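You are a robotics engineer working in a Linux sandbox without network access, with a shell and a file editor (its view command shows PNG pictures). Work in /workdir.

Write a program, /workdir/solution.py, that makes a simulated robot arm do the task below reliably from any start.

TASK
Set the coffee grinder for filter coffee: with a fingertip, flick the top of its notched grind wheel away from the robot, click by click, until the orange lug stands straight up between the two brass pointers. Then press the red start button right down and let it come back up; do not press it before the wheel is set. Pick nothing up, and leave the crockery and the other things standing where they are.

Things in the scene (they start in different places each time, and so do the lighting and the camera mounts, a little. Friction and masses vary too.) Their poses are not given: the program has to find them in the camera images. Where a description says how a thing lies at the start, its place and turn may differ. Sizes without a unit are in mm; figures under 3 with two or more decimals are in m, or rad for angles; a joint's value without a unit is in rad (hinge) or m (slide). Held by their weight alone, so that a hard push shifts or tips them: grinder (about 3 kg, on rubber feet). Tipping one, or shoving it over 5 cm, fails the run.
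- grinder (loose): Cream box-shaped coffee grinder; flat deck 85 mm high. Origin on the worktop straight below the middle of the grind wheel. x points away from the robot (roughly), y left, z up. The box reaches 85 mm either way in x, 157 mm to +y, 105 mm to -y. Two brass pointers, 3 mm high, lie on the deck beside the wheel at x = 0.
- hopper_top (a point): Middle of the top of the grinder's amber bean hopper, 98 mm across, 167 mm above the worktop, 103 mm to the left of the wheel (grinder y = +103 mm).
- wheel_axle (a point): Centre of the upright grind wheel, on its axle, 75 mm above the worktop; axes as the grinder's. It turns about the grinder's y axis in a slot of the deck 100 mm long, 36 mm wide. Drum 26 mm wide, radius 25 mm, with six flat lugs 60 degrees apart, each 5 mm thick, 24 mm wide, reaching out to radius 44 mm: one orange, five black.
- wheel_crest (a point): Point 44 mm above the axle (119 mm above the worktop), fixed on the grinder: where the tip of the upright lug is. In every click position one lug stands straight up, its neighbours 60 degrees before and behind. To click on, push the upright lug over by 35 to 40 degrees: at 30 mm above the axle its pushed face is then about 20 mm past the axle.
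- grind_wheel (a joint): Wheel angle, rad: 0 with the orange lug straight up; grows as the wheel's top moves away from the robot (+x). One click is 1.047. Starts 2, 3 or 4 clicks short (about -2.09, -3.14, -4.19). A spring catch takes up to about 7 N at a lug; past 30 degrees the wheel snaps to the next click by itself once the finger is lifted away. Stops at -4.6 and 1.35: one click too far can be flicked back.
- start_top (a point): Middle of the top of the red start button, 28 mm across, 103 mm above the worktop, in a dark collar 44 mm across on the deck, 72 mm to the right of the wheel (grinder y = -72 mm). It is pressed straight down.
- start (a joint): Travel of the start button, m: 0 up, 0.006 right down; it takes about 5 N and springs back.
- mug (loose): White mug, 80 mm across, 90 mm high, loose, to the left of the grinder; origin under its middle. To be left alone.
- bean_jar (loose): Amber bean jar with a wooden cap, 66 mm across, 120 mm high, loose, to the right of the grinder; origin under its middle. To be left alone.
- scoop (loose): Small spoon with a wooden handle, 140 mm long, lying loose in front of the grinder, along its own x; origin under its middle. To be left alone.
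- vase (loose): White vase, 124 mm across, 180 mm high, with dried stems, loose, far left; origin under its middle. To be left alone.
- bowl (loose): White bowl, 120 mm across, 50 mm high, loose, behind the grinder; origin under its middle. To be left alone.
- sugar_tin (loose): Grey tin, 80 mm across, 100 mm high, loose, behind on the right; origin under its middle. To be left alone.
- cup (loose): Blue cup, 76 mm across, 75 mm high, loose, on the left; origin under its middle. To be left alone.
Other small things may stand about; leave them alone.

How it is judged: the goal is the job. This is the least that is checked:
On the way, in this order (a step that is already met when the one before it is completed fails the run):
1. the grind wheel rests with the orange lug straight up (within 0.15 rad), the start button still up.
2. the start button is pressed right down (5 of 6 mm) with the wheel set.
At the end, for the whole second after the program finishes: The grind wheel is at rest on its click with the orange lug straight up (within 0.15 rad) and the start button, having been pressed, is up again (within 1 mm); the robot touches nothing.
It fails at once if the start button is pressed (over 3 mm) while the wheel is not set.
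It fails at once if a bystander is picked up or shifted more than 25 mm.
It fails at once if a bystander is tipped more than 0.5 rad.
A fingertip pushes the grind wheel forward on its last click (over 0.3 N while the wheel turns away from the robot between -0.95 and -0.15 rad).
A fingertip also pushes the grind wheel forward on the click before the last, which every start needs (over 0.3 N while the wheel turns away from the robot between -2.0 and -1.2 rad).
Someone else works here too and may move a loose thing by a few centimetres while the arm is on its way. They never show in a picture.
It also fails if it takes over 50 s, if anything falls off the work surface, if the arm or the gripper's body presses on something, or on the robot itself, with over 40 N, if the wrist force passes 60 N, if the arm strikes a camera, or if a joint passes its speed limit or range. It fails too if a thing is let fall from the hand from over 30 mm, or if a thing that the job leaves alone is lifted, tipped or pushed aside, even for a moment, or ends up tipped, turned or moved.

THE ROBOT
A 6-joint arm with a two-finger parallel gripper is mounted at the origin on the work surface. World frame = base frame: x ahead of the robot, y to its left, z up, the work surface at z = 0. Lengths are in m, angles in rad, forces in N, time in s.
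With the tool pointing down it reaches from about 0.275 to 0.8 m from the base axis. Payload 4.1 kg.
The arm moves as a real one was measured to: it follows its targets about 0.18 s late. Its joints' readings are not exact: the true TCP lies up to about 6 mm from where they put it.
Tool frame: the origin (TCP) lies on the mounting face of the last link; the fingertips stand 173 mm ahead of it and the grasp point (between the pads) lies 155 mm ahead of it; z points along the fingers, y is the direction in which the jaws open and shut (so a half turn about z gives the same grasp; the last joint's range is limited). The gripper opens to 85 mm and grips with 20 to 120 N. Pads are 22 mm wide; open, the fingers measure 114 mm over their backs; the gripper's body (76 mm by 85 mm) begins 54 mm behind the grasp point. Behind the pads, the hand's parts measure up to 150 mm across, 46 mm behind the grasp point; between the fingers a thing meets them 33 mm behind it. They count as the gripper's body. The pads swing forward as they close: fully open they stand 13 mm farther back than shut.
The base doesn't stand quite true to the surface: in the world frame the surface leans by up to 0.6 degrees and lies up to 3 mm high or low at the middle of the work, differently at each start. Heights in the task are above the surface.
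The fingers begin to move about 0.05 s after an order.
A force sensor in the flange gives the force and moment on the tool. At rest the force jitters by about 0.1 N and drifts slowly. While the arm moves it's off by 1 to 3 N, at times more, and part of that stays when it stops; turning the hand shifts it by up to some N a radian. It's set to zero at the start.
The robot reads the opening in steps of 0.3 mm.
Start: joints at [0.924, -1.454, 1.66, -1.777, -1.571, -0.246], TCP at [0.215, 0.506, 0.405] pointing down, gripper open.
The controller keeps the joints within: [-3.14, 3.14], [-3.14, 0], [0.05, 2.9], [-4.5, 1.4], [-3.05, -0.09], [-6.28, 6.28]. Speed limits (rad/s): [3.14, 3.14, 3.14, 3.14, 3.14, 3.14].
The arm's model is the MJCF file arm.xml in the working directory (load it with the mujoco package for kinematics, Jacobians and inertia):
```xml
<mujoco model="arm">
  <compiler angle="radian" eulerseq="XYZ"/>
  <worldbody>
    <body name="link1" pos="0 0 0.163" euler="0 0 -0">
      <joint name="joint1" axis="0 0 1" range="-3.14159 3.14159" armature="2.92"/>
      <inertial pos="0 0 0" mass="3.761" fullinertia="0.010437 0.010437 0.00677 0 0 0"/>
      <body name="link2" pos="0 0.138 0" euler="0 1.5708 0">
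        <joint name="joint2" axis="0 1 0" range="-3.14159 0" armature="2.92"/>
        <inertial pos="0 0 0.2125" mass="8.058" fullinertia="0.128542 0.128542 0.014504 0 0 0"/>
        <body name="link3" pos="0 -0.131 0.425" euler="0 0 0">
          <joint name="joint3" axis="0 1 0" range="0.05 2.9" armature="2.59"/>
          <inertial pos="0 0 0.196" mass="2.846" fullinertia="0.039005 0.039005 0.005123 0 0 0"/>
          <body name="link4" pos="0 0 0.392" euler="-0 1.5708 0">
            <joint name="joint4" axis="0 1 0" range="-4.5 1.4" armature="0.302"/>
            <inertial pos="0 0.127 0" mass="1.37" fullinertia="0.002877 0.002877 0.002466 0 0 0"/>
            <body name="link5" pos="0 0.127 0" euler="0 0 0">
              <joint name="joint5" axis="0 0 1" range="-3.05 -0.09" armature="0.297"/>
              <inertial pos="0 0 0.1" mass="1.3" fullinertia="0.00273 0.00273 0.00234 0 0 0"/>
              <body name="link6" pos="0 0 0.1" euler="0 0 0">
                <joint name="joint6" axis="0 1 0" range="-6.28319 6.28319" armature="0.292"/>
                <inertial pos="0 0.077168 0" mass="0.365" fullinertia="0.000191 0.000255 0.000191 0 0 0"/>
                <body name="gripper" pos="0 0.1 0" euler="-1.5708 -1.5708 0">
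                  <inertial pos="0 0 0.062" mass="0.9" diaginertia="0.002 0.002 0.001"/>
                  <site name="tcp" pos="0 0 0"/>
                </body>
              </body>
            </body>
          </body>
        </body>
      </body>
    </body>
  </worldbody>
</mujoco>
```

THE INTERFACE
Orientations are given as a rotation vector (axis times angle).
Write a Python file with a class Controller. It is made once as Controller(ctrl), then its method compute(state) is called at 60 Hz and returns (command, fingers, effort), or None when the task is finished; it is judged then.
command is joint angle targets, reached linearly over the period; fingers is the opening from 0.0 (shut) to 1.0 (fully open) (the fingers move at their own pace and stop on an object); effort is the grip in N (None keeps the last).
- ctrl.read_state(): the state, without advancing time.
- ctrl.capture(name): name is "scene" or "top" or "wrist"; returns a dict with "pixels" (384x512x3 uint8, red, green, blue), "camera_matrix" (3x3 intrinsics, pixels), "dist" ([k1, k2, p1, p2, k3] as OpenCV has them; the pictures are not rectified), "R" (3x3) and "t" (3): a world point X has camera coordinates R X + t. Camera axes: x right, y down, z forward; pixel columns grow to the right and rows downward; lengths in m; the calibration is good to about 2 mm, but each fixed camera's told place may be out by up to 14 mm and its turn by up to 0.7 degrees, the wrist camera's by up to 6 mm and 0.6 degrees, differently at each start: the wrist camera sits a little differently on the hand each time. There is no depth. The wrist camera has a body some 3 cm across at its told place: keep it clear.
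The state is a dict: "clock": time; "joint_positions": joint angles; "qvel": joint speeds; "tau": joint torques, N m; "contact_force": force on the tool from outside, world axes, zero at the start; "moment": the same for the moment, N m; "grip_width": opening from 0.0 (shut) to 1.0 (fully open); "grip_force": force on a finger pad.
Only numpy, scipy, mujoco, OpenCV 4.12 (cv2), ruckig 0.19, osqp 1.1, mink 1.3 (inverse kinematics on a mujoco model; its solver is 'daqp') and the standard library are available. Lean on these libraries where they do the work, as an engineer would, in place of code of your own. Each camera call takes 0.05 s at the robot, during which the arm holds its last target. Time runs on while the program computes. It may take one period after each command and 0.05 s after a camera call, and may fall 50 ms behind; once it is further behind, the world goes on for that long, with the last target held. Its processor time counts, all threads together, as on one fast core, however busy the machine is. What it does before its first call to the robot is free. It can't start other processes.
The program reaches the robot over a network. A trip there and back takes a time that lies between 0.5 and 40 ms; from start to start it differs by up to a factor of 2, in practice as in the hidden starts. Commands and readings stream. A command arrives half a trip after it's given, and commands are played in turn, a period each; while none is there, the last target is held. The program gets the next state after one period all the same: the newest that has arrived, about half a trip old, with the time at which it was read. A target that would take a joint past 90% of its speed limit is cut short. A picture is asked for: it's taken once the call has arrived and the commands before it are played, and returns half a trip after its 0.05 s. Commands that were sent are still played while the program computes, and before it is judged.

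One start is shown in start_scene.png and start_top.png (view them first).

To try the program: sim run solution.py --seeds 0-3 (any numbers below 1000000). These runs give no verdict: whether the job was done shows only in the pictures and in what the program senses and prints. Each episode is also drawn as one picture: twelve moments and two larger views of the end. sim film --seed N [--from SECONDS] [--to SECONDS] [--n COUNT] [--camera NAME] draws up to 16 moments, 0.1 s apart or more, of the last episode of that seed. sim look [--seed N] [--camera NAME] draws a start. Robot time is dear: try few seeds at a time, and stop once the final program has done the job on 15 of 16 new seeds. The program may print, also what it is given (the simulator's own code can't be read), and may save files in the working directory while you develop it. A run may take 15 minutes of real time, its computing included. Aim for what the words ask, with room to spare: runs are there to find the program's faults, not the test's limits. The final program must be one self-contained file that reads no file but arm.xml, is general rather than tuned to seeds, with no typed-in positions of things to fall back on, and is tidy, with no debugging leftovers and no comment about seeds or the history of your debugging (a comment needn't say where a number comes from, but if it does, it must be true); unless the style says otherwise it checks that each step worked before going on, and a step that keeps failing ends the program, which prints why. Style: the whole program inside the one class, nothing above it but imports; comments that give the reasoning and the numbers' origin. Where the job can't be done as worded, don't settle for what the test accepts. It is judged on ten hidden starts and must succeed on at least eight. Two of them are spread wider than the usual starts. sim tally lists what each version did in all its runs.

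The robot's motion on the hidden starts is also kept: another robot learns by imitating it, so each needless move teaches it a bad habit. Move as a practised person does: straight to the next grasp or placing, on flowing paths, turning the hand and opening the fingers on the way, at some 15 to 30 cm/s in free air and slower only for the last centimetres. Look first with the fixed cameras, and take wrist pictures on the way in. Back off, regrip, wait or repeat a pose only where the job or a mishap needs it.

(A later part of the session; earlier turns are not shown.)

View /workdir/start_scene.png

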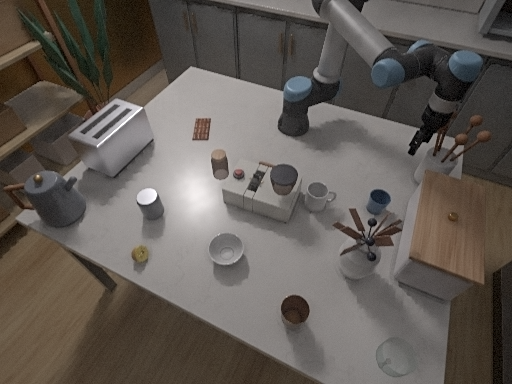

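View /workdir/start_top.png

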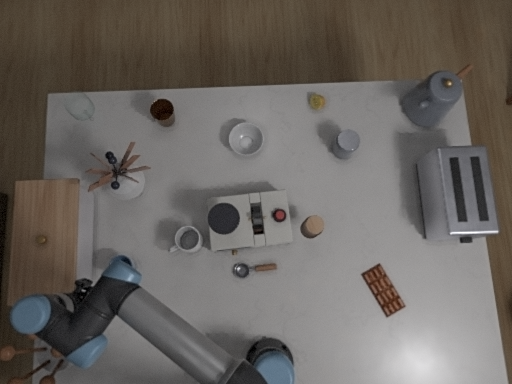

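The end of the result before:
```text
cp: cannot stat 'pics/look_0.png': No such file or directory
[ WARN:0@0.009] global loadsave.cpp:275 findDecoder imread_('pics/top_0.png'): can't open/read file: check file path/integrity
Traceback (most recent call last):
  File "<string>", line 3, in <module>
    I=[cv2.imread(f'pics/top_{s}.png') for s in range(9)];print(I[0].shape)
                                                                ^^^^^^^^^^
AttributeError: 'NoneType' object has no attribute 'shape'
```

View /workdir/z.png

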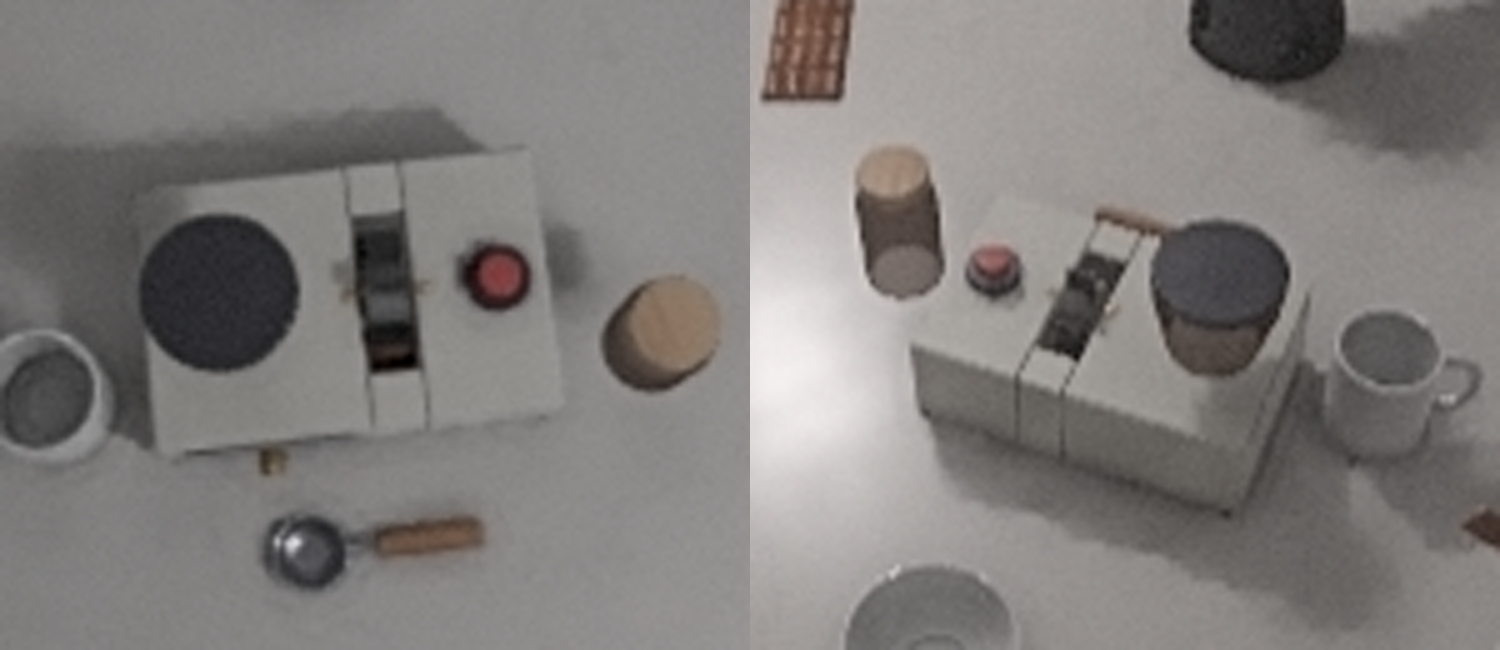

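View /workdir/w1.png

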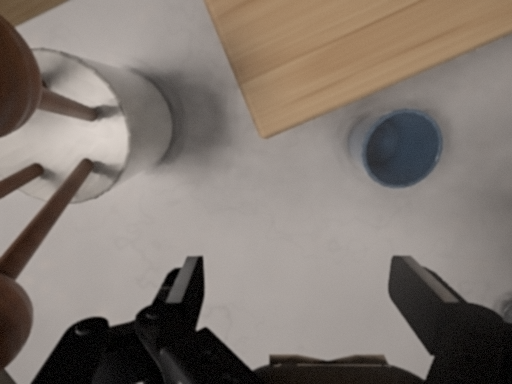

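```bash
cd /workdir; ls pics; sim look --seed 0 --camera top;  sim look --seed 9 --camera top; cp pics/look_9.png pics/top_9.png; python -c "
import cv2,numpy as np
I=[cv2.imread(f'pics/top_{s}.png') for s in range(1,10)];print(I[0].shape)
cv2.imwrite('z.png',np.vstack([np.hstack(I[i*3:i*3+3]) for i in range(3)]))"
```

View /workdir/z.png

```text
look_1.png
look_10.png
look_2.png
look_3.png
look_4.png
look_5.png
look_6.png
look_7.png
look_8.png
look_9.png
top_1.png
top_2.png
top_3.png
top_4.png
top_5.png
top_6.png
top_7.png
top_8.png
picture: /workdir/pics/look_11.png
picture: /workdir/pics/look_12.png
(384, 512, 3)
```

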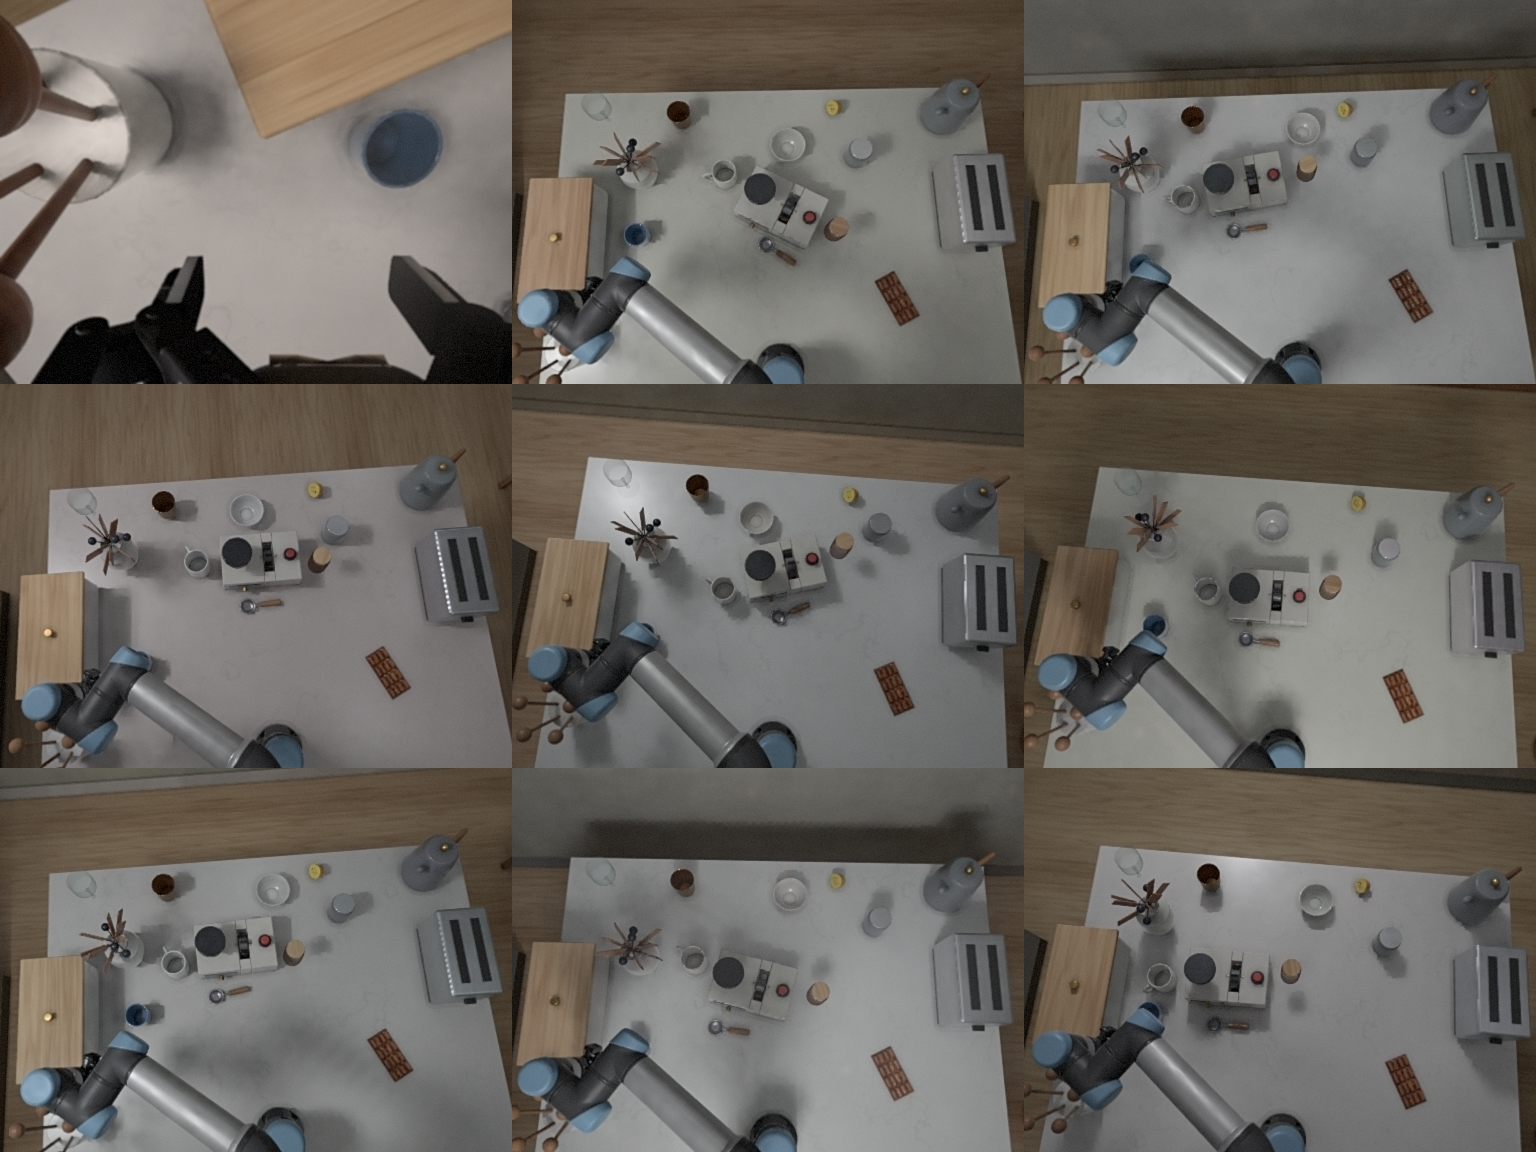

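```bash
cd /workdir; mkdir -p data; cat > probe0.py <<'E'
import pickle,time,numpy as np
class Controller:
    def __init__(s,ctrl): s.c=ctrl
    def compute(s,st):
        d={n:s.c.capture(n) for n in('top','scene','wrist')}; d['st']=st
        pickle.dump(d,open('data/p0_%d.pkl'%(time.time()*1000),'wb'))
        return None
E
sim run probe0.py --seeds 0-2; ls data; cat > k.py <<'E'
import pickle,glob,numpy as np,mujoco
np.set_printoptions(precision=4,suppress=True)
m=mujoco.MjModel.from_xml_path('arm.xml');D=mujoco.MjData(m)
for f in sorted(glob.glob('data/p0*')):
    d=pickle.load(open(f,'rb'));D.qpos[:]=d['st']['joint_positions'];mujoco.mj_kinematics(m,D)
    p=D.site_xpos[0];R=D.site_xmat[0].reshape(3,3);print(d['st']);print(p,R)
    for n in('top','scene','wrist'):
        c=d[n];print(n,c.keys(),np.ravel(c['camera_matrix']),c['dist'],-c['R'].T@c['t'],c['R'][2])
    print(R.T@(-c['R'].T@c['t']-p),'\n',c['R']@R)
E
python k.py
```

```text
seed 0: ran (1.5 s)
  peaks (forces smoothed over 0.04 s; joint_speed as a share of its limit): {'wrist_N': 0.02, 'joint_speed': 0.0}
seed 1: ran (1.51 s)
  peaks (forces smoothed over 0.04 s; joint_speed as a share of its limit): {'wrist_N': 0.02, 'joint_speed': 0.0}
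seed 2: ran (1.52 s)
  peaks (forces smoothed over 0.04 s; joint_speed as a share of its limit): {'wrist_N': 0.02, 'joint_speed': 0.0}
3 run
p0_1799214061192.pkl
p0_1799214061464.pkl
p0_1799214061498.pkl
{'clock': 0.0, 'joint_positions': array([ 0.9239, -1.4535,  1.66  , -1.7773, -1.5708, -0.2461]), 'qvel': array([-0.0003,  0.0005, -0.002 ,  0.0001,  0.0018,  0.0017]), 'tau': array([ -0.2256, -27.5095, -22.663 ,  -2.5595,   0.0241,   0.0394]), 'contact_force': array([0., 0., 0.]), 'moment': array([0.0061, 0.0041, 0.0023]), 'grip_force': 0.0, 'grip_width': 1.0005386416861828}
[0.2146 0.5064 0.4047] [[ 0.3901  0.9208  0.    ]
 [ 0.9208 -0.3901 -0.    ]
 [-0.      0.     -1.    ]]
top dict_keys(['pixels', 'camera_matrix', 'dist', 'R', 't']) [434.4397   0.     247.5872   0.     434.4397 192.594    0.       0.
   1.    ] [0.0096 0.     0.     0.     0.    ] [0.2241 0.0712 1.4743] [ 0.223   0.0061 -0.9748]
scene dict_keys(['pixels', 'camera_matrix', 'dist', 'R', 't']) [305.1482   0.     254.5446   0.     305.1482 189.8709   0.       0.
   1.    ] [-0.0009  0.      0.      0.      0.    ] [1.1248 0.3072 0.9375] [-0.5614 -0.2184 -0.7982]
wrist dict_keys(['pixels', 'camera_matrix', 'dist', 'R', 't']) [310.8147   0.     255.552    0.     310.8147 196.5105   0.       0.
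   1.    ] [0.0258 0.     0.     0.     0.    ] [0.2222 0.5824 0.3744] [-0.1121 -0.2628 -0.9583]
[ 0.073  -0.0226  0.0303] 
 [[ 0.0004  1.      0.0009]
 [-0.9583  0.0006 -0.2857]
 [-0.2857 -0.0007  0.9583]]
{'clock': 0.0, 'joint_positions': array([ 0.9239, -1.4535,  1.66  , -1.7773, -1.5708, -0.2461]), 'qvel': array([-0.0008, -0.0009,  0.0011,  0.0008,  0.0012, -0.0016]), 'tau': array([  0.0589, -28.0139, -22.6148,  -2.547 ,  -0.0131,  -0.0307]), 'contact_force': array([0., 0., 0.]), 'moment': array([-0.0001,  0.0009,  0.0007]), 'grip_force': 0.0, 'grip_width': 1.0005386416861828}
[0.2146 0.5064 0.4047] [[ 0.3901  0.9208  0.    ]
 [ 0.9208 -0.3901 -0.    ]
 [-0.      0.     -1.    ]]
top dict_keys(['pixels', 'camera_matrix', 'dist', 'R', 't']) [434.4397   0.     247.5872   0.     434.4397 192.594    0.       0.
   1.    ] [0.0096 0.     0.     0.     0.    ] [0.2277 0.0732 1.485 ] [ 0.233  -0.012  -0.9724]
scene dict_keys(['pixels', 'camera_matrix', 'dist', 'R', 't']) [305.1482   0.     254.5446   0.     305.1482 189.8709   0.       0.
   1.    ] [-0.0009  0.      0.      0.      0.    ] [1.1258 0.3317 0.9688] [-0.5404 -0.2495 -0.8036]
wrist dict_keys(['pixels', 'camera_matrix', 'dist', 'R', 't']) [310.8147   0.     255.552    0.     310.8147 196.5105   0.       0.
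   1.    ] [0.0258 0.     0.     0.     0.    ] [0.2222 0.5824 0.3744] [-0.1121 -0.2628 -0.9583]
[ 0.073  -0.0226  0.0303] 
 [[ 0.0004  1.      0.0009]
 [-0.9583  0.0006 -0.2857]
 [-0.2857 -0.0007  0.9583]]
{'clock': 0.0, 'joint_positions': array([ 0.9239, -1.4535,  1.66  , -1.7773, -1.5708, -0.2461]), 'qvel': array([ 0.0011, -0.0006, -0.0013, -0.0016, -0.0012, -0.0001]), 'tau': array([  0.0034, -27.8339, -22.6264,  -2.5498,  -0.0179,   0.017 ]), 'contact_force': array([0., 0., 0.]), 'moment': array([-0.    , -0.0005,  0.0003]), 'grip_force': 0.0, 'grip_width': 1.0005386416861828}
[0.2146 0.5064 0.4047] [[ 0.3901  0.9208 -0.    ]
 [ 0.9208 -0.3901 -0.    ]
 [-0.      0.     -1.    ]]
top dict_keys(['pixels', 'camera_matrix', 'dist', 'R', 't']) [434.4397   0.     247.5872   0.     434.4397 192.594    0.       0.
   1.    ] [0.0096 0.     0.     0.     0.    ] [0.2395 0.0487 1.4597] [ 0.2241  0.0022 -0.9746]
scene dict_keys(['pixels', 'camera_matrix', 'dist', 'R', 't']) [305.1482   0.     254.5446   0.     305.1482 189.8709   0.       0.
   1.    ] [-0.0009  0.      0.      0.      0.    ] [1.111  0.3203 0.9927] [-0.5427 -0.2316 -0.8073]
wrist dict_keys(['pixels', 'camera_matrix', 'dist', 'R', 't']) [310.8147   0.     255.552    0.     310.8147 196.5105   0.       0.
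   1.    ] [0.0258 0.     0.     0.     0.    ] [0.2222 0.5824 0.3744] [-0.1121 -0.2628 -0.9583]
[ 0.073  -0.0226  0.0303] 
 [[ 0.0004  1.      0.0009]
 [-0.9583  0.0006 -0.2857]
 [-0.2857 -0.0007  0.9583]]
```

```bash
cd /workdir; cat > probe1.py <<'E'
import pickle,time,numpy as np,mujoco,cv2
from scipy.spatial.transform import Rotation as Rot
class Controller:
    def __init__(s,ctrl):
        s.c=ctrl;s.m=mujoco.MjModel.from_xml_path('arm.xml');s.d=mujoco.MjData(s.m);s.g=s.run();s.f=1.;s.pics=[];s.log=[]
    def compute(s,st):
        s.st=st;s.log.append(st);r=next(s.g,None)
        if r is None: pickle.dump((s.pics,s.log),open('data/p1_%d.pkl'%(time.time()*1000),'wb'))
        return r
    def fk(s,q):
        s.d.qpos[:]=q;mujoco.mj_kinematics(s.m,s.d);mujoco.mj_comPos(s.m,s.d);R=s.d.site_xmat[0].reshape(3,3).copy();return s.d.site_xpos[0].copy(),R
    def ik(s,x):
        c,n=np.cos(x[3]),np.sin(x[3]);Rt=np.array([[c,n,0],[n,-c,0],[0,0,-1]]);J=np.zeros((6,6))
        for i in range(3):
            p,R=s.fk(s.q);mujoco.mj_jacSite(s.m,s.d,J[:3],J[3:],0)
            s.q=s.q+np.linalg.solve(J,np.r_[x[:3]+[0,0,.173]-p,Rot.from_matrix(Rt@R.T).as_rotvec()])
        return s.q
    def go(s,x,T,snap=()):
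        a=s.x;N=int(T*60)
        for i in range(1,N+1):
            u=i/N;s.x=a+(x-a)*u**3*(10-15*u+6*u*u);yield s.ik(s.x),s.f,40
            if i in snap:s.pic('wrist')
    def pic(s,n):
        c=s.c.capture(n);c['name']=n;c['st']=s.c.read_state();s.pics.append(c);return c
    def back(s,c,uv,z):
        r=c['R'].T@np.r_[cv2.undistortPoints(np.array([[uv]],float),c['camera_matrix'],np.array(c['dist'])).ravel(),1];o=-c['R'].T@c['t'];return o+r*(z-o[2])/r[2]
    def run(s):
        s.q=np.array(s.st['joint_positions']);p,R=s.fk(s.q);s.x=np.r_[p-[0,0,.173],np.arctan2(R[1,0],R[0,0])]
        c=s.pic('top');s.pic('scene');s.pic('wrist')
        I=cv2.GaussianBlur(c['pixels'].astype(np.float32),(0,0),1.5);red=I[...,0]-I[...,1]-2*abs(I[...,1]-I[...,2])
        v,u=np.unravel_index(red.argmax(),red.shape);b=s.back(c,(u,v),.103);G=cv2.blur(I.mean(2),(25,25))
        def sc(a):
            P=b+[-.175*np.sin(a),.175*np.cos(a),.064];uv=cv2.projectPoints(P[None],cv2.Rodrigues(c['R'])[0],c['t'],c['camera_matrix'],np.array(c['dist']))[0].ravel();return G[int(uv[1]+.5),int(uv[0]+.5)]
        a=min(np.arange(-.7,.7,.01),key=sc);w=b+[-.072*np.sin(a),.072*np.cos(a),0];print(w,a)
        ex=np.array([np.cos(a),np.sin(a)]);h=w[:2]-.02*ex
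        s.f=0.
        yield from s.go(np.r_[h,.23,a-np.pi/2],3,snap=(60,90,110,130,150))
        yield from s.go(s.x,.5);s.pic('wrist')
        yield from s.go(np.r_[h,.18,a-np.pi/2],1)
        yield from s.go(s.x,.4);s.pic('wrist')
        yield from s.go(np.r_[h,.14,a-np.pi/2],1)
        yield from s.go(s.x,.4);s.pic('wrist');s.pic('scene')
E
sim run probe1.py --seeds 0-2; ls data pics; python -c "
import pickle,glob,cv2,numpy as np
F=sorted(glob.glob('data/p1*'))
P,L=pickle.load(open(F[0],'rb'))
I=[p['pixels'][...,::-1] for p in P[2:11]]
cv2.imwrite('z.png',np.vstack([np.hstack(I[i*3:i*3+3]) for i in range(3)]))
I=[cv2.resize(pickle.load(open(f,'rb'))[0][k]['pixels'][:,:,::-1],None,fx=2,fy=2,interpolation=cv2.INTER_CUBIC) for f in F[1:] for k in (9,10)]
cv2.imwrite('z2.png',np.vstack([np.hstack(I[i*2:i*2+2]) for i in range(2)]))
"
```

View /workdir/z.png

View /workdir/z2.png

```text
seed 0: ran (8.4 s)
  peaks (forces smoothed over 0.04 s; joint_speed as a share of its limit): {'wrist_N': 1.84, 'joint_speed': 0.34}
  printed:
    [ 0.50435191 -0.03851221  0.103     ] -0.47999999999999976
seed 1: ran (8.42 s)
  peaks (forces smoothed over 0.04 s; joint_speed as a share of its limit): {'wrist_N': 1.56, 'joint_speed': 0.3}
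  printed:
    [0.59117601 0.14379026 0.103     ] 0.17000000000000082
seed 2: ran (8.5 s)
  peaks (forces smoothed over 0.04 s; joint_speed as a share of its limit): {'wrist_N': 2.21, 'joint_speed': 0.28}
  printed:
    [ 0.6262202  -0.01822869  0.103     ] 0.020000000000000684
seed 0 drawn, picture: /workdir/pics/film_6_0.png
seed 1 drawn, picture: /workdir/pics/film_6_1.png
seed 2 drawn, picture: /workdir/pics/film_6_2.png
3 run
data:
p0_1799214061192.pkl
p0_1799214061464.pkl
p0_1799214061498.pkl
p1_1799214127759.pkl
p1_1799214127788.pkl
p1_1799214128365.pkl

pics:
film_6_0.png
film_6_1.png
film_6_2.png
look_1.png
look_10.png
look_11.png
look_12.png
look_2.png
look_3.png
look_4.png
look_5.png
look_6.png
look_7.png
look_8.png
look_9.png
top_1.png
top_2.png
top_3.png
top_4.png
top_5.png
top_6.png
top_7.png
top_8.png
top_9.png
```

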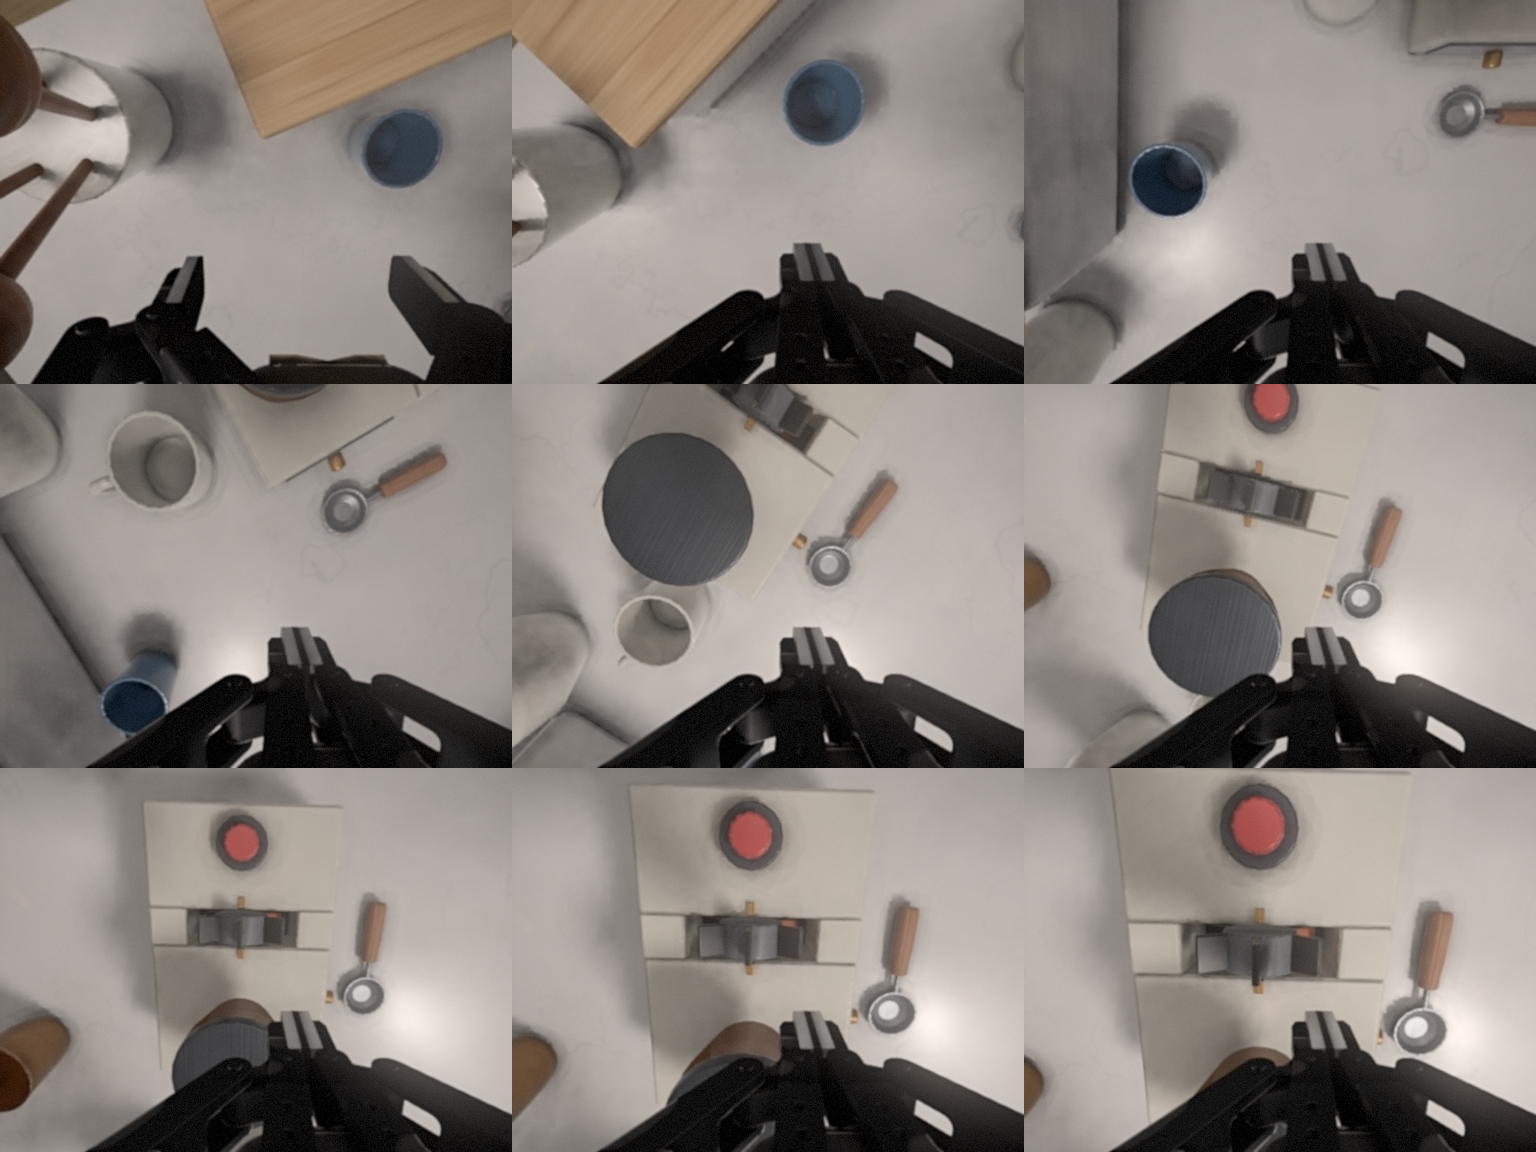

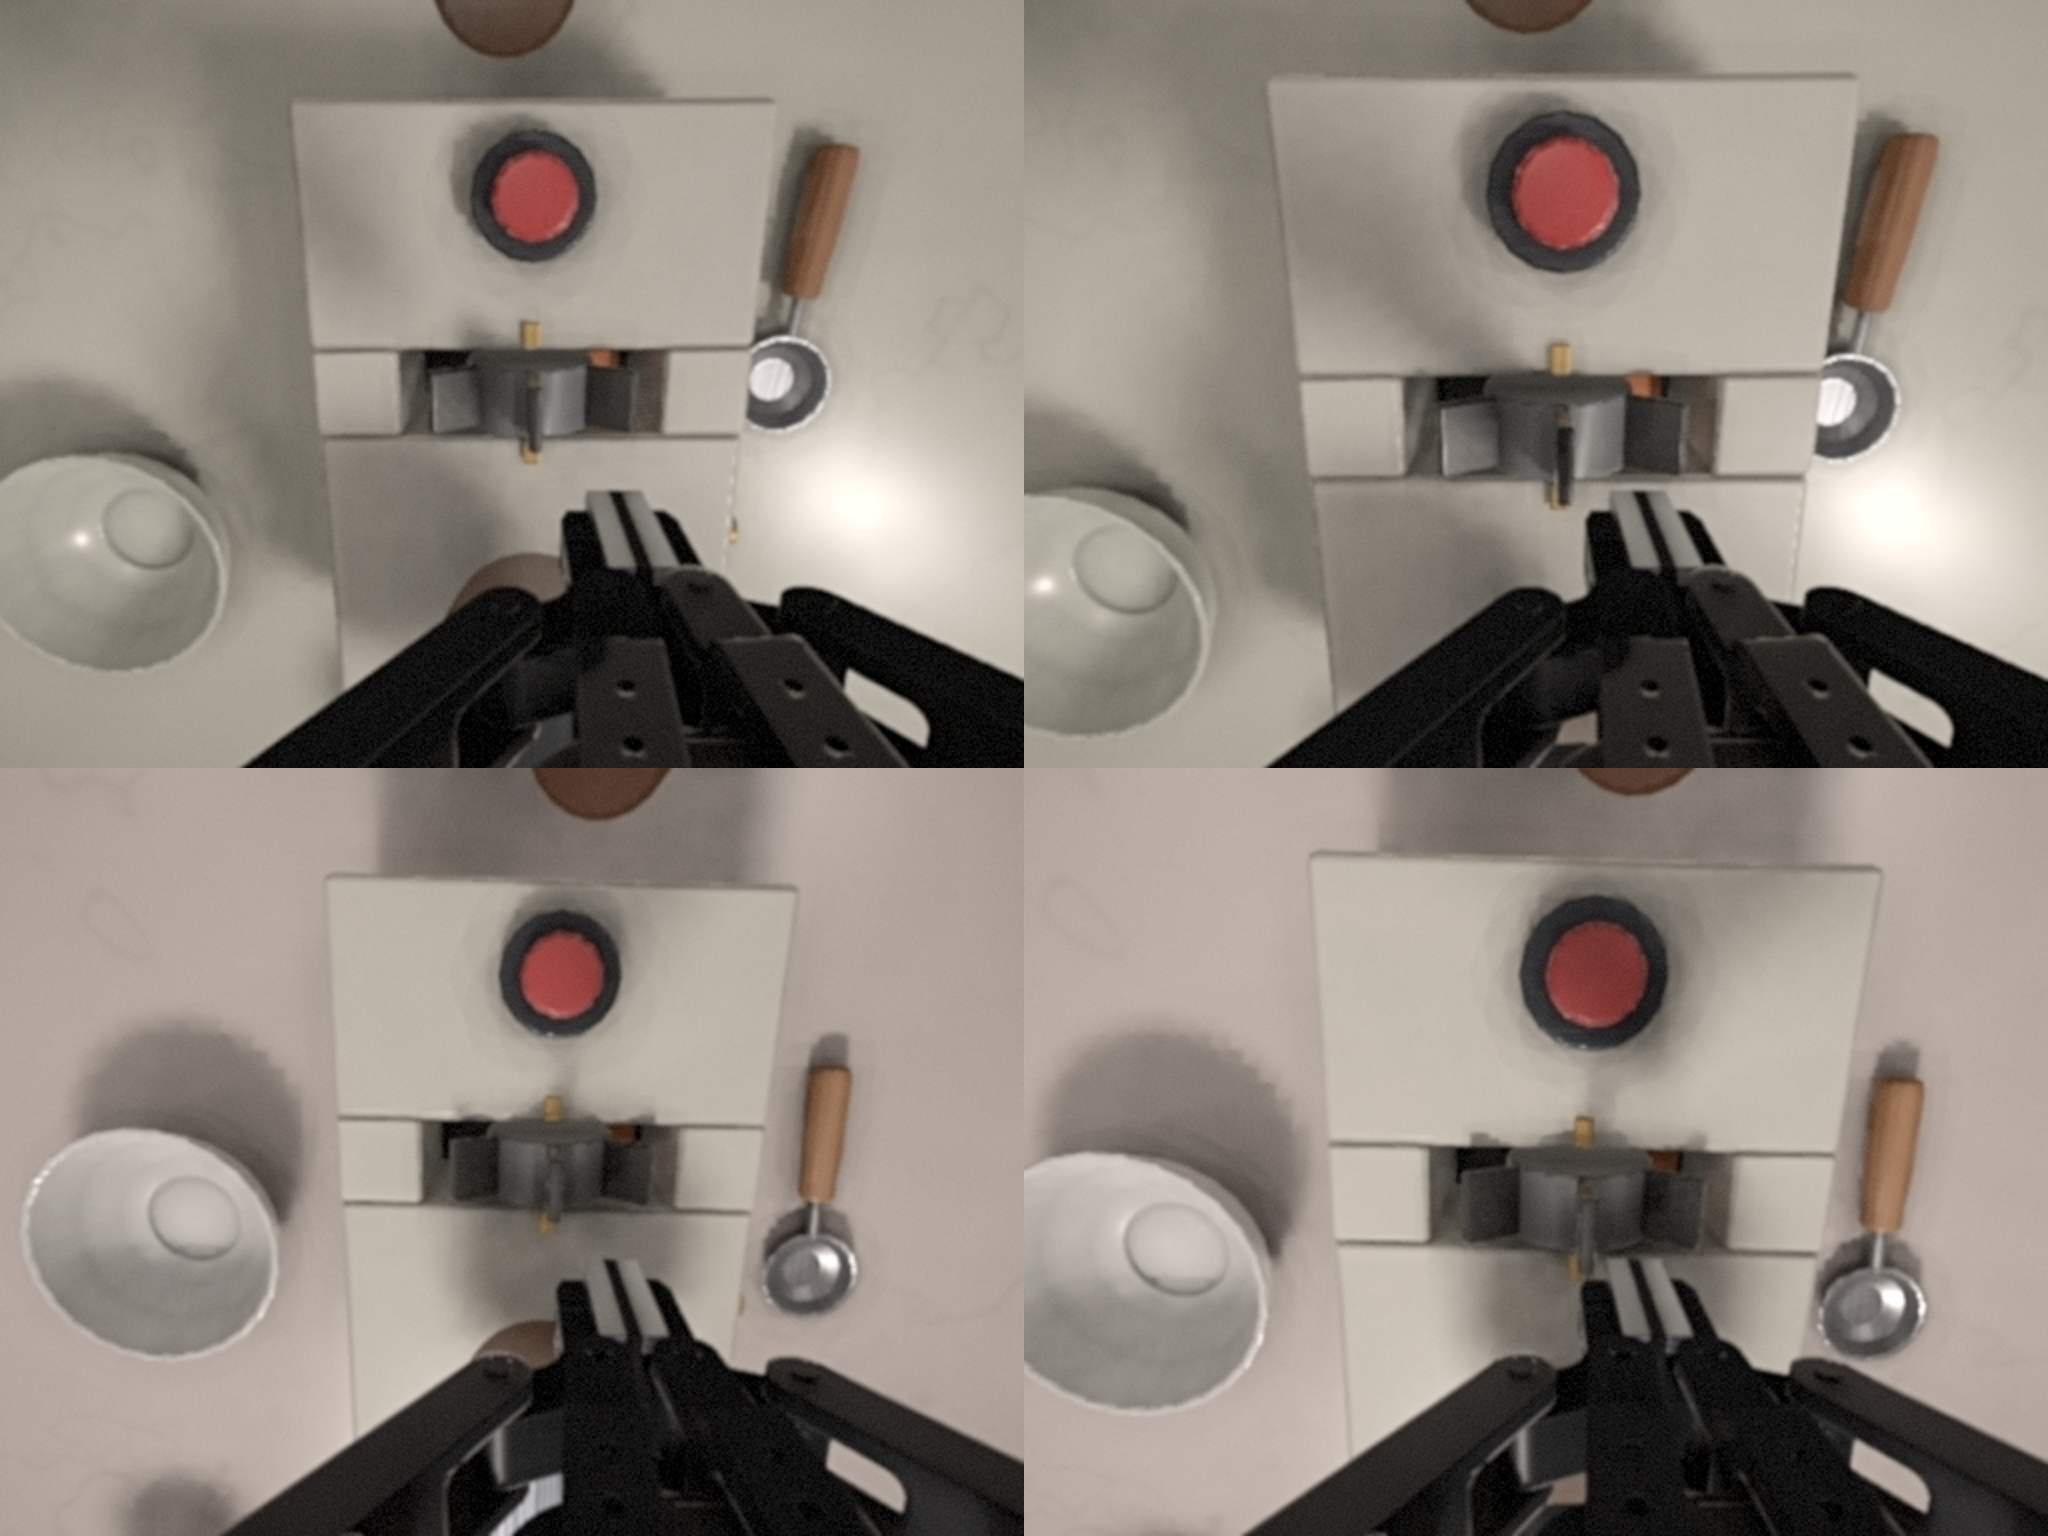

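```bash
cd /workdir; cat > k.py <<'E'
import pickle,glob,cv2,numpy as np
F=sorted(glob.glob('data/p1*'));rows=[]
Rc=np.array([[.0004,1,.0009],[-.9583,.0006,-.2857],[-.2857,-.0007,.9583]]);o=np.array([.073,-.0226,.0303])
for f in F:
    P,L=pickle.load(open(f,'rb'));row=[]
    for k,u0,v0,ys,z in((2,145,235,(-.0425,-.049),.16),(2,370,235,(.0425,.049),.16),(5,260,225,(-.0065,.0065),.173)):
        c=P[k];I=(255*(c['pixels'][v0:v0+80,u0:u0+80,::-1]/255)**.6).astype(np.uint8);I=cv2.resize(I,None,fx=6,fy=6,interpolation=cv2.INTER_CUBIC)
        X=np.array([[x,y,zz] for x in(.011,-.011) for y in ys for zz in(z,z-.0375)])
        uv=cv2.projectPoints((X-o)@Rc.T,np.zeros(3),np.zeros(3),c['camera_matrix'],np.array(c['dist']))[0][:,0]
        for p in uv: cv2.circle(I,tuple(((p-[u0,v0]+.5)*6).astype(int)),3,(0,0,255),-1)
        row.append(I)
    rows.append(np.hstack(row))
cv2.imwrite('z.png',np.vstack(rows))
print([round(l['grip_width'],3) for l in L[:80:5]],L[-1])
print(np.diff([l['clock'] for l in L])[55:66], [p['st']['clock'] for p in P])
E
python k.py
```

View /workdir/z.png

View /workdir/pics/film_6_1.png

```text
[1.001, 0.994, 0.872, 0.733, 0.588, 0.439, 0.284, 0.129, 0.003, 0.0, 0.0, 0.0, 0.0, 0.0, 0.0, 0.0] {'clock': 7.05, 'joint_positions': array([-0.253488, -1.257132,  1.66146 , -1.975116, -1.570788,  1.297308]), 'qvel': array([ 0.00043007,  0.00105339,  0.00145213, -0.00283255, -0.00209313,
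        0.00021504]), 'tau': array([ -0.27582619, -35.24760642, -21.46598546,  -2.50225528,
        -0.07907462,   0.04012892]), 'contact_force': array([-3.55532631,  0.50091144,  0.34652129]), 'moment': array([-0.0142647 , -0.03356014, -0.0103188 ]), 'grip_force': 0.0, 'grip_width': 0.0}
[0.0167 0.0166 0.0167 0.0167 0.0166 0.0917 0.0167 0.0166 0.0167 0.0167
 0.0166] [0.0667, 0.1333, 0.2083, 1.2833, 1.8667, 2.275, 2.6917, 3.1, 4.175, 5.65, 7.125, 7.1917]
```

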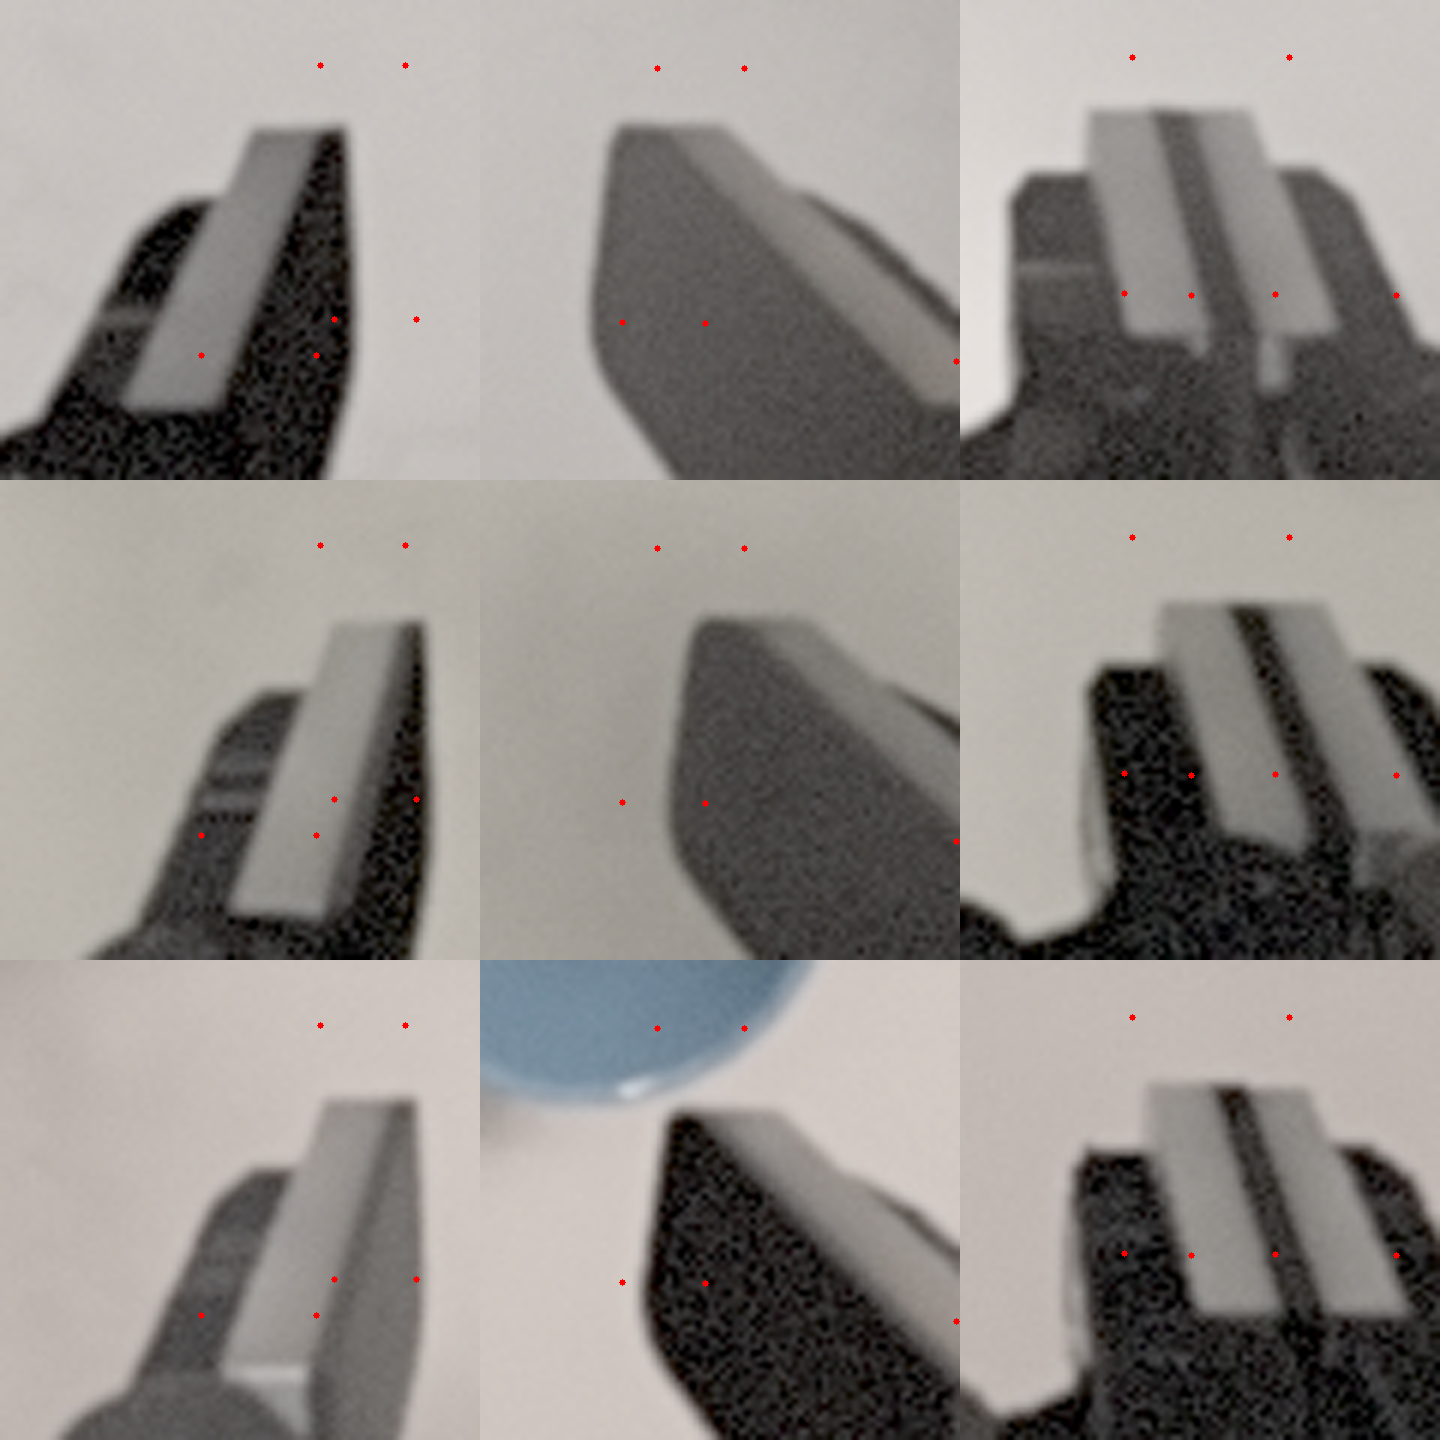

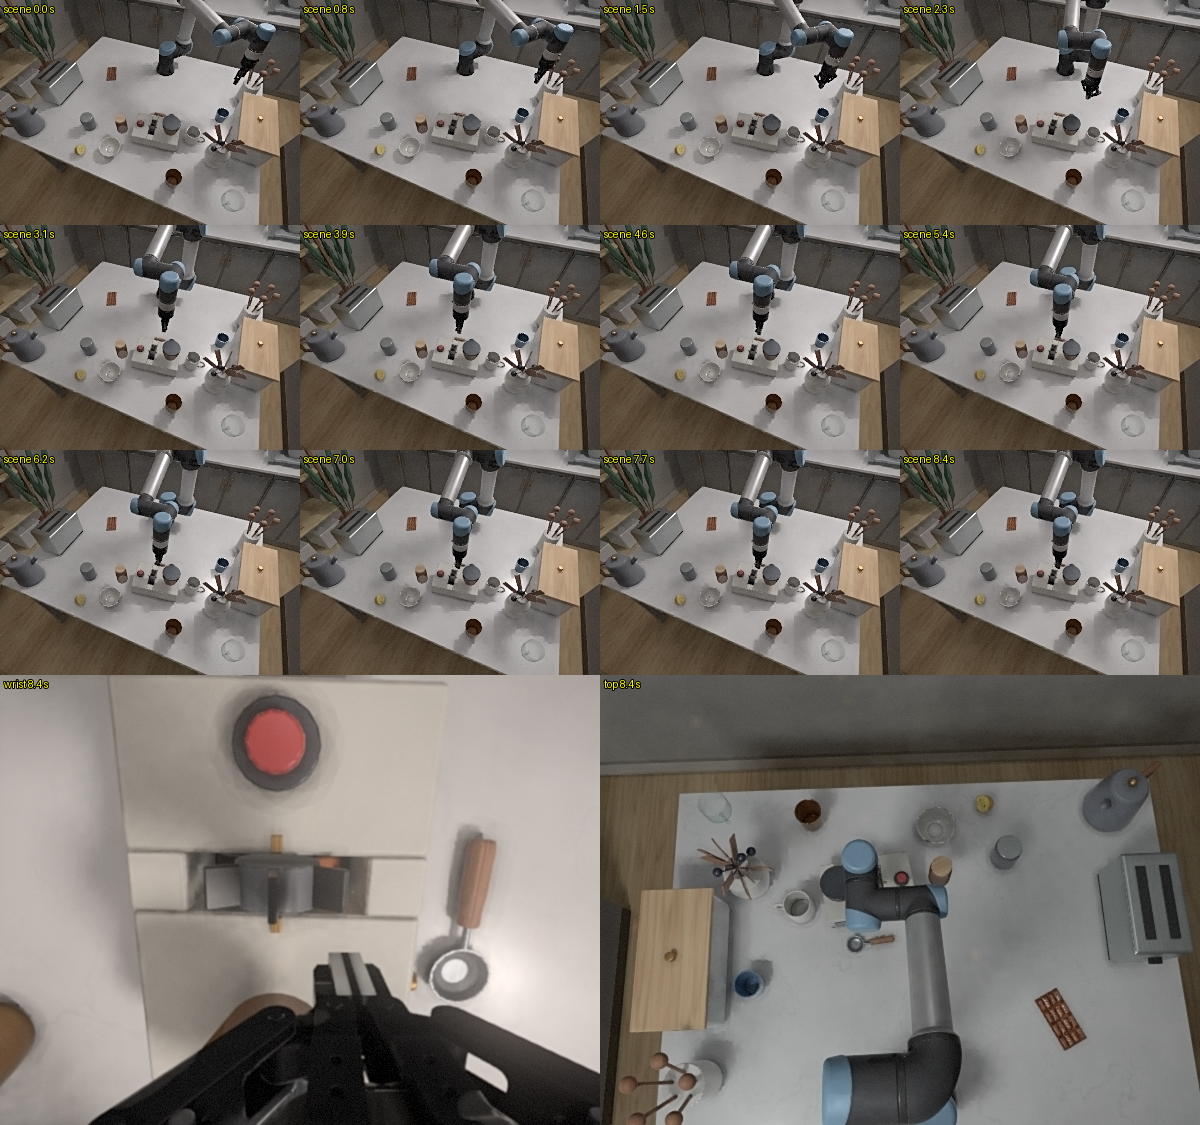

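```bash
cd /workdir; for s in $(seq 0 19); do for c in wrist top scene; do f=$(sim look --seed $s --camera $c | sed 's/picture: //'); mv $f data/${c}_$s.png; done; done
cat > k.py <<'E'
import pickle,glob,cv2,numpy as np
from scipy.ndimage import map_coordinates as mc
from scipy.optimize import least_squares
np.set_printoptions(precision=2,suppress=True)
c=pickle.load(open(glob.glob('data/p0*')[0],'rb'))['wrist']
Rc=np.array([[.0004,1,.0009],[-.9583,.0006,-.2857],[-.2857,-.0007,.9583]]);o=np.array([.073,-.0226,.0303])
def pr(X,d): return cv2.projectPoints((X-o-d[:3])@Rc.T,np.array([0,0,d[3]]),np.zeros(3),c['camera_matrix'],np.array(c['dist']))[0][:,0]
P=[];N=[]
for s in(-1,1):
    for x in np.linspace(-.009,.009,10):P.append([x,s*.0425,.16]);N.append([0,-s,0])
    for y in np.linspace(.0435,.048,6):P.append([.011,s*y,.16]);N.append([1,0,0])
    for z in np.linspace(.157,.142,6):P.append([-.011,s*.0425,z]);N.append([0,-s,0])
P=np.array(P);T=np.array(([[1,0,0]]*10+[[0,1,0]]*6+[[0,0,1]]*6)*2);N=np.array(N)
rows=[]
for s in range(20):
    I=cv2.imread(f'data/wrist_{s}.png');G=cv2.GaussianBlur(I.astype(np.float32).mean(2),(0,0),.7)
    d=np.zeros(4);uv=pr(P,d);t=pr(P+1e-4*T,d)-uv;n=t[:,::-1]*[1,-1];n/=np.linalg.norm(n,axis=1)[:,None];n*=np.sign(((pr(P+1e-4*N,d)-uv)*n).sum(1))[:,None]
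    S=lambda p:mc(G,[p[...,1],p[...,0]],order=1)
    g=np.stack(np.meshgrid(np.arange(-24,25),np.arange(-24,25)),-1).reshape(-1,1,2)
    sc=np.minimum(S(uv+g+2*n)-S(uv+g-2*n),40).sum(1);uv=uv+g[sc.argmax()]
    for w in(5,2,2):
        k=np.arange(-w,w+.1,.25)[:,None,None];e=S(uv+(k+.7)*n)-S(uv+(k-.7)*n);m=uv+k[e.argmax(0),0]*n
        r=least_squares(lambda d:((pr(P,d)-m)*n).sum(1),d,loss='soft_l1',f_scale=.3,x_scale=.001);d=r.x;uv=pr(P,d)
    print(s,d[:3]*1000,np.degrees(d[3]).round(2),r.fun.std().round(2),np.array([r.fun[a:b].mean() for a,b in((0,10),(10,16),(16,22),(22,32),(32,38),(38,44))]))
E
python k.py
```

```text
0 [ 4.25 -1.37  3.77] -0.38 0.85 [-0.21  0.09  0.65 -0.01  0.31  2.15]
1 [3.23 4.4  3.34] -0.26 0.84 [-0.23  0.09  1.11 -0.03  0.27  1.99]
2 [ 5.28 -0.99  1.78] 0.33 0.83 [-0.17  0.1   0.97 -0.01  0.37  2.05]
3 [ 0.59 -0.04  4.7 ] -0.14 0.81 [-0.23  0.08  0.79 -0.04  0.29  1.98]
4 [-0.13  0.33 -2.42] -0.48 0.79 [-0.08  0.06  0.84 -0.02  0.34  1.99]
5 [-3.27 -1.38 -0.46] 0.2 0.78 [-0.04  0.03  0.53 -0.01  0.36  1.96]
6 [ 1.18 -1.46  6.47] -0.25 0.82 [-0.18  0.09  0.79  0.03  0.32  2.07]
7 [0.93 1.92 3.91] -0.36 0.82 [-0.22  0.11  1.21  0.    0.4   1.88]
8 [2.22 1.99 3.9 ] 0.33 0.85 [-0.22  0.11  1.21  0.03  0.37  2.01]
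9 [ 0.97 -2.31  3.52] 0.04 0.82 [-0.17  0.1   0.84  0.01  0.32  2.05]
10 [ 4.29  4.1  -0.24] -0.3 0.84 [-0.21  0.11  1.07 -0.05  0.3   2.02]
11 [ 5.47 -1.53  0.97] 0.15 0.84 [-0.23  0.1   0.99 -0.03  0.31  2.04]
12 [-1.01  0.45  5.76] 0.08 0.82 [-0.2   0.1   0.87 -0.02  0.4   2.01]
13 [ 0.94 -3.03  4.92] 0.2 0.8 [-0.16  0.09  0.85  0.03  0.28  2.  ]
14 [ 3.66 -1.34  2.84] -0.02 0.78 [-0.2   0.12  0.74 -0.03  0.31  1.92]
15 [0.04 5.46 5.65] -0.02 0.79 [-0.23  0.11  1.22 -0.03  0.36  1.78]
16 [4.12 1.   5.39] 0.12 0.84 [-0.22  0.09  1.18  0.01  0.31  2.02]
17 [ 1.66 -3.19 -2.28] -0.02 0.94 [ 0.39 -0.33 -0.33 -0.17  0.54  0.92]
18 [ 4.35 -0.87  6.4 ] 0.26 0.81 [-0.19  0.07  0.7  -0.02  0.35  2.02]
19 [2.43 2.82 2.27] 0.48 0.85 [-0.2   0.11  1.01  0.01  0.36  2.07]
```

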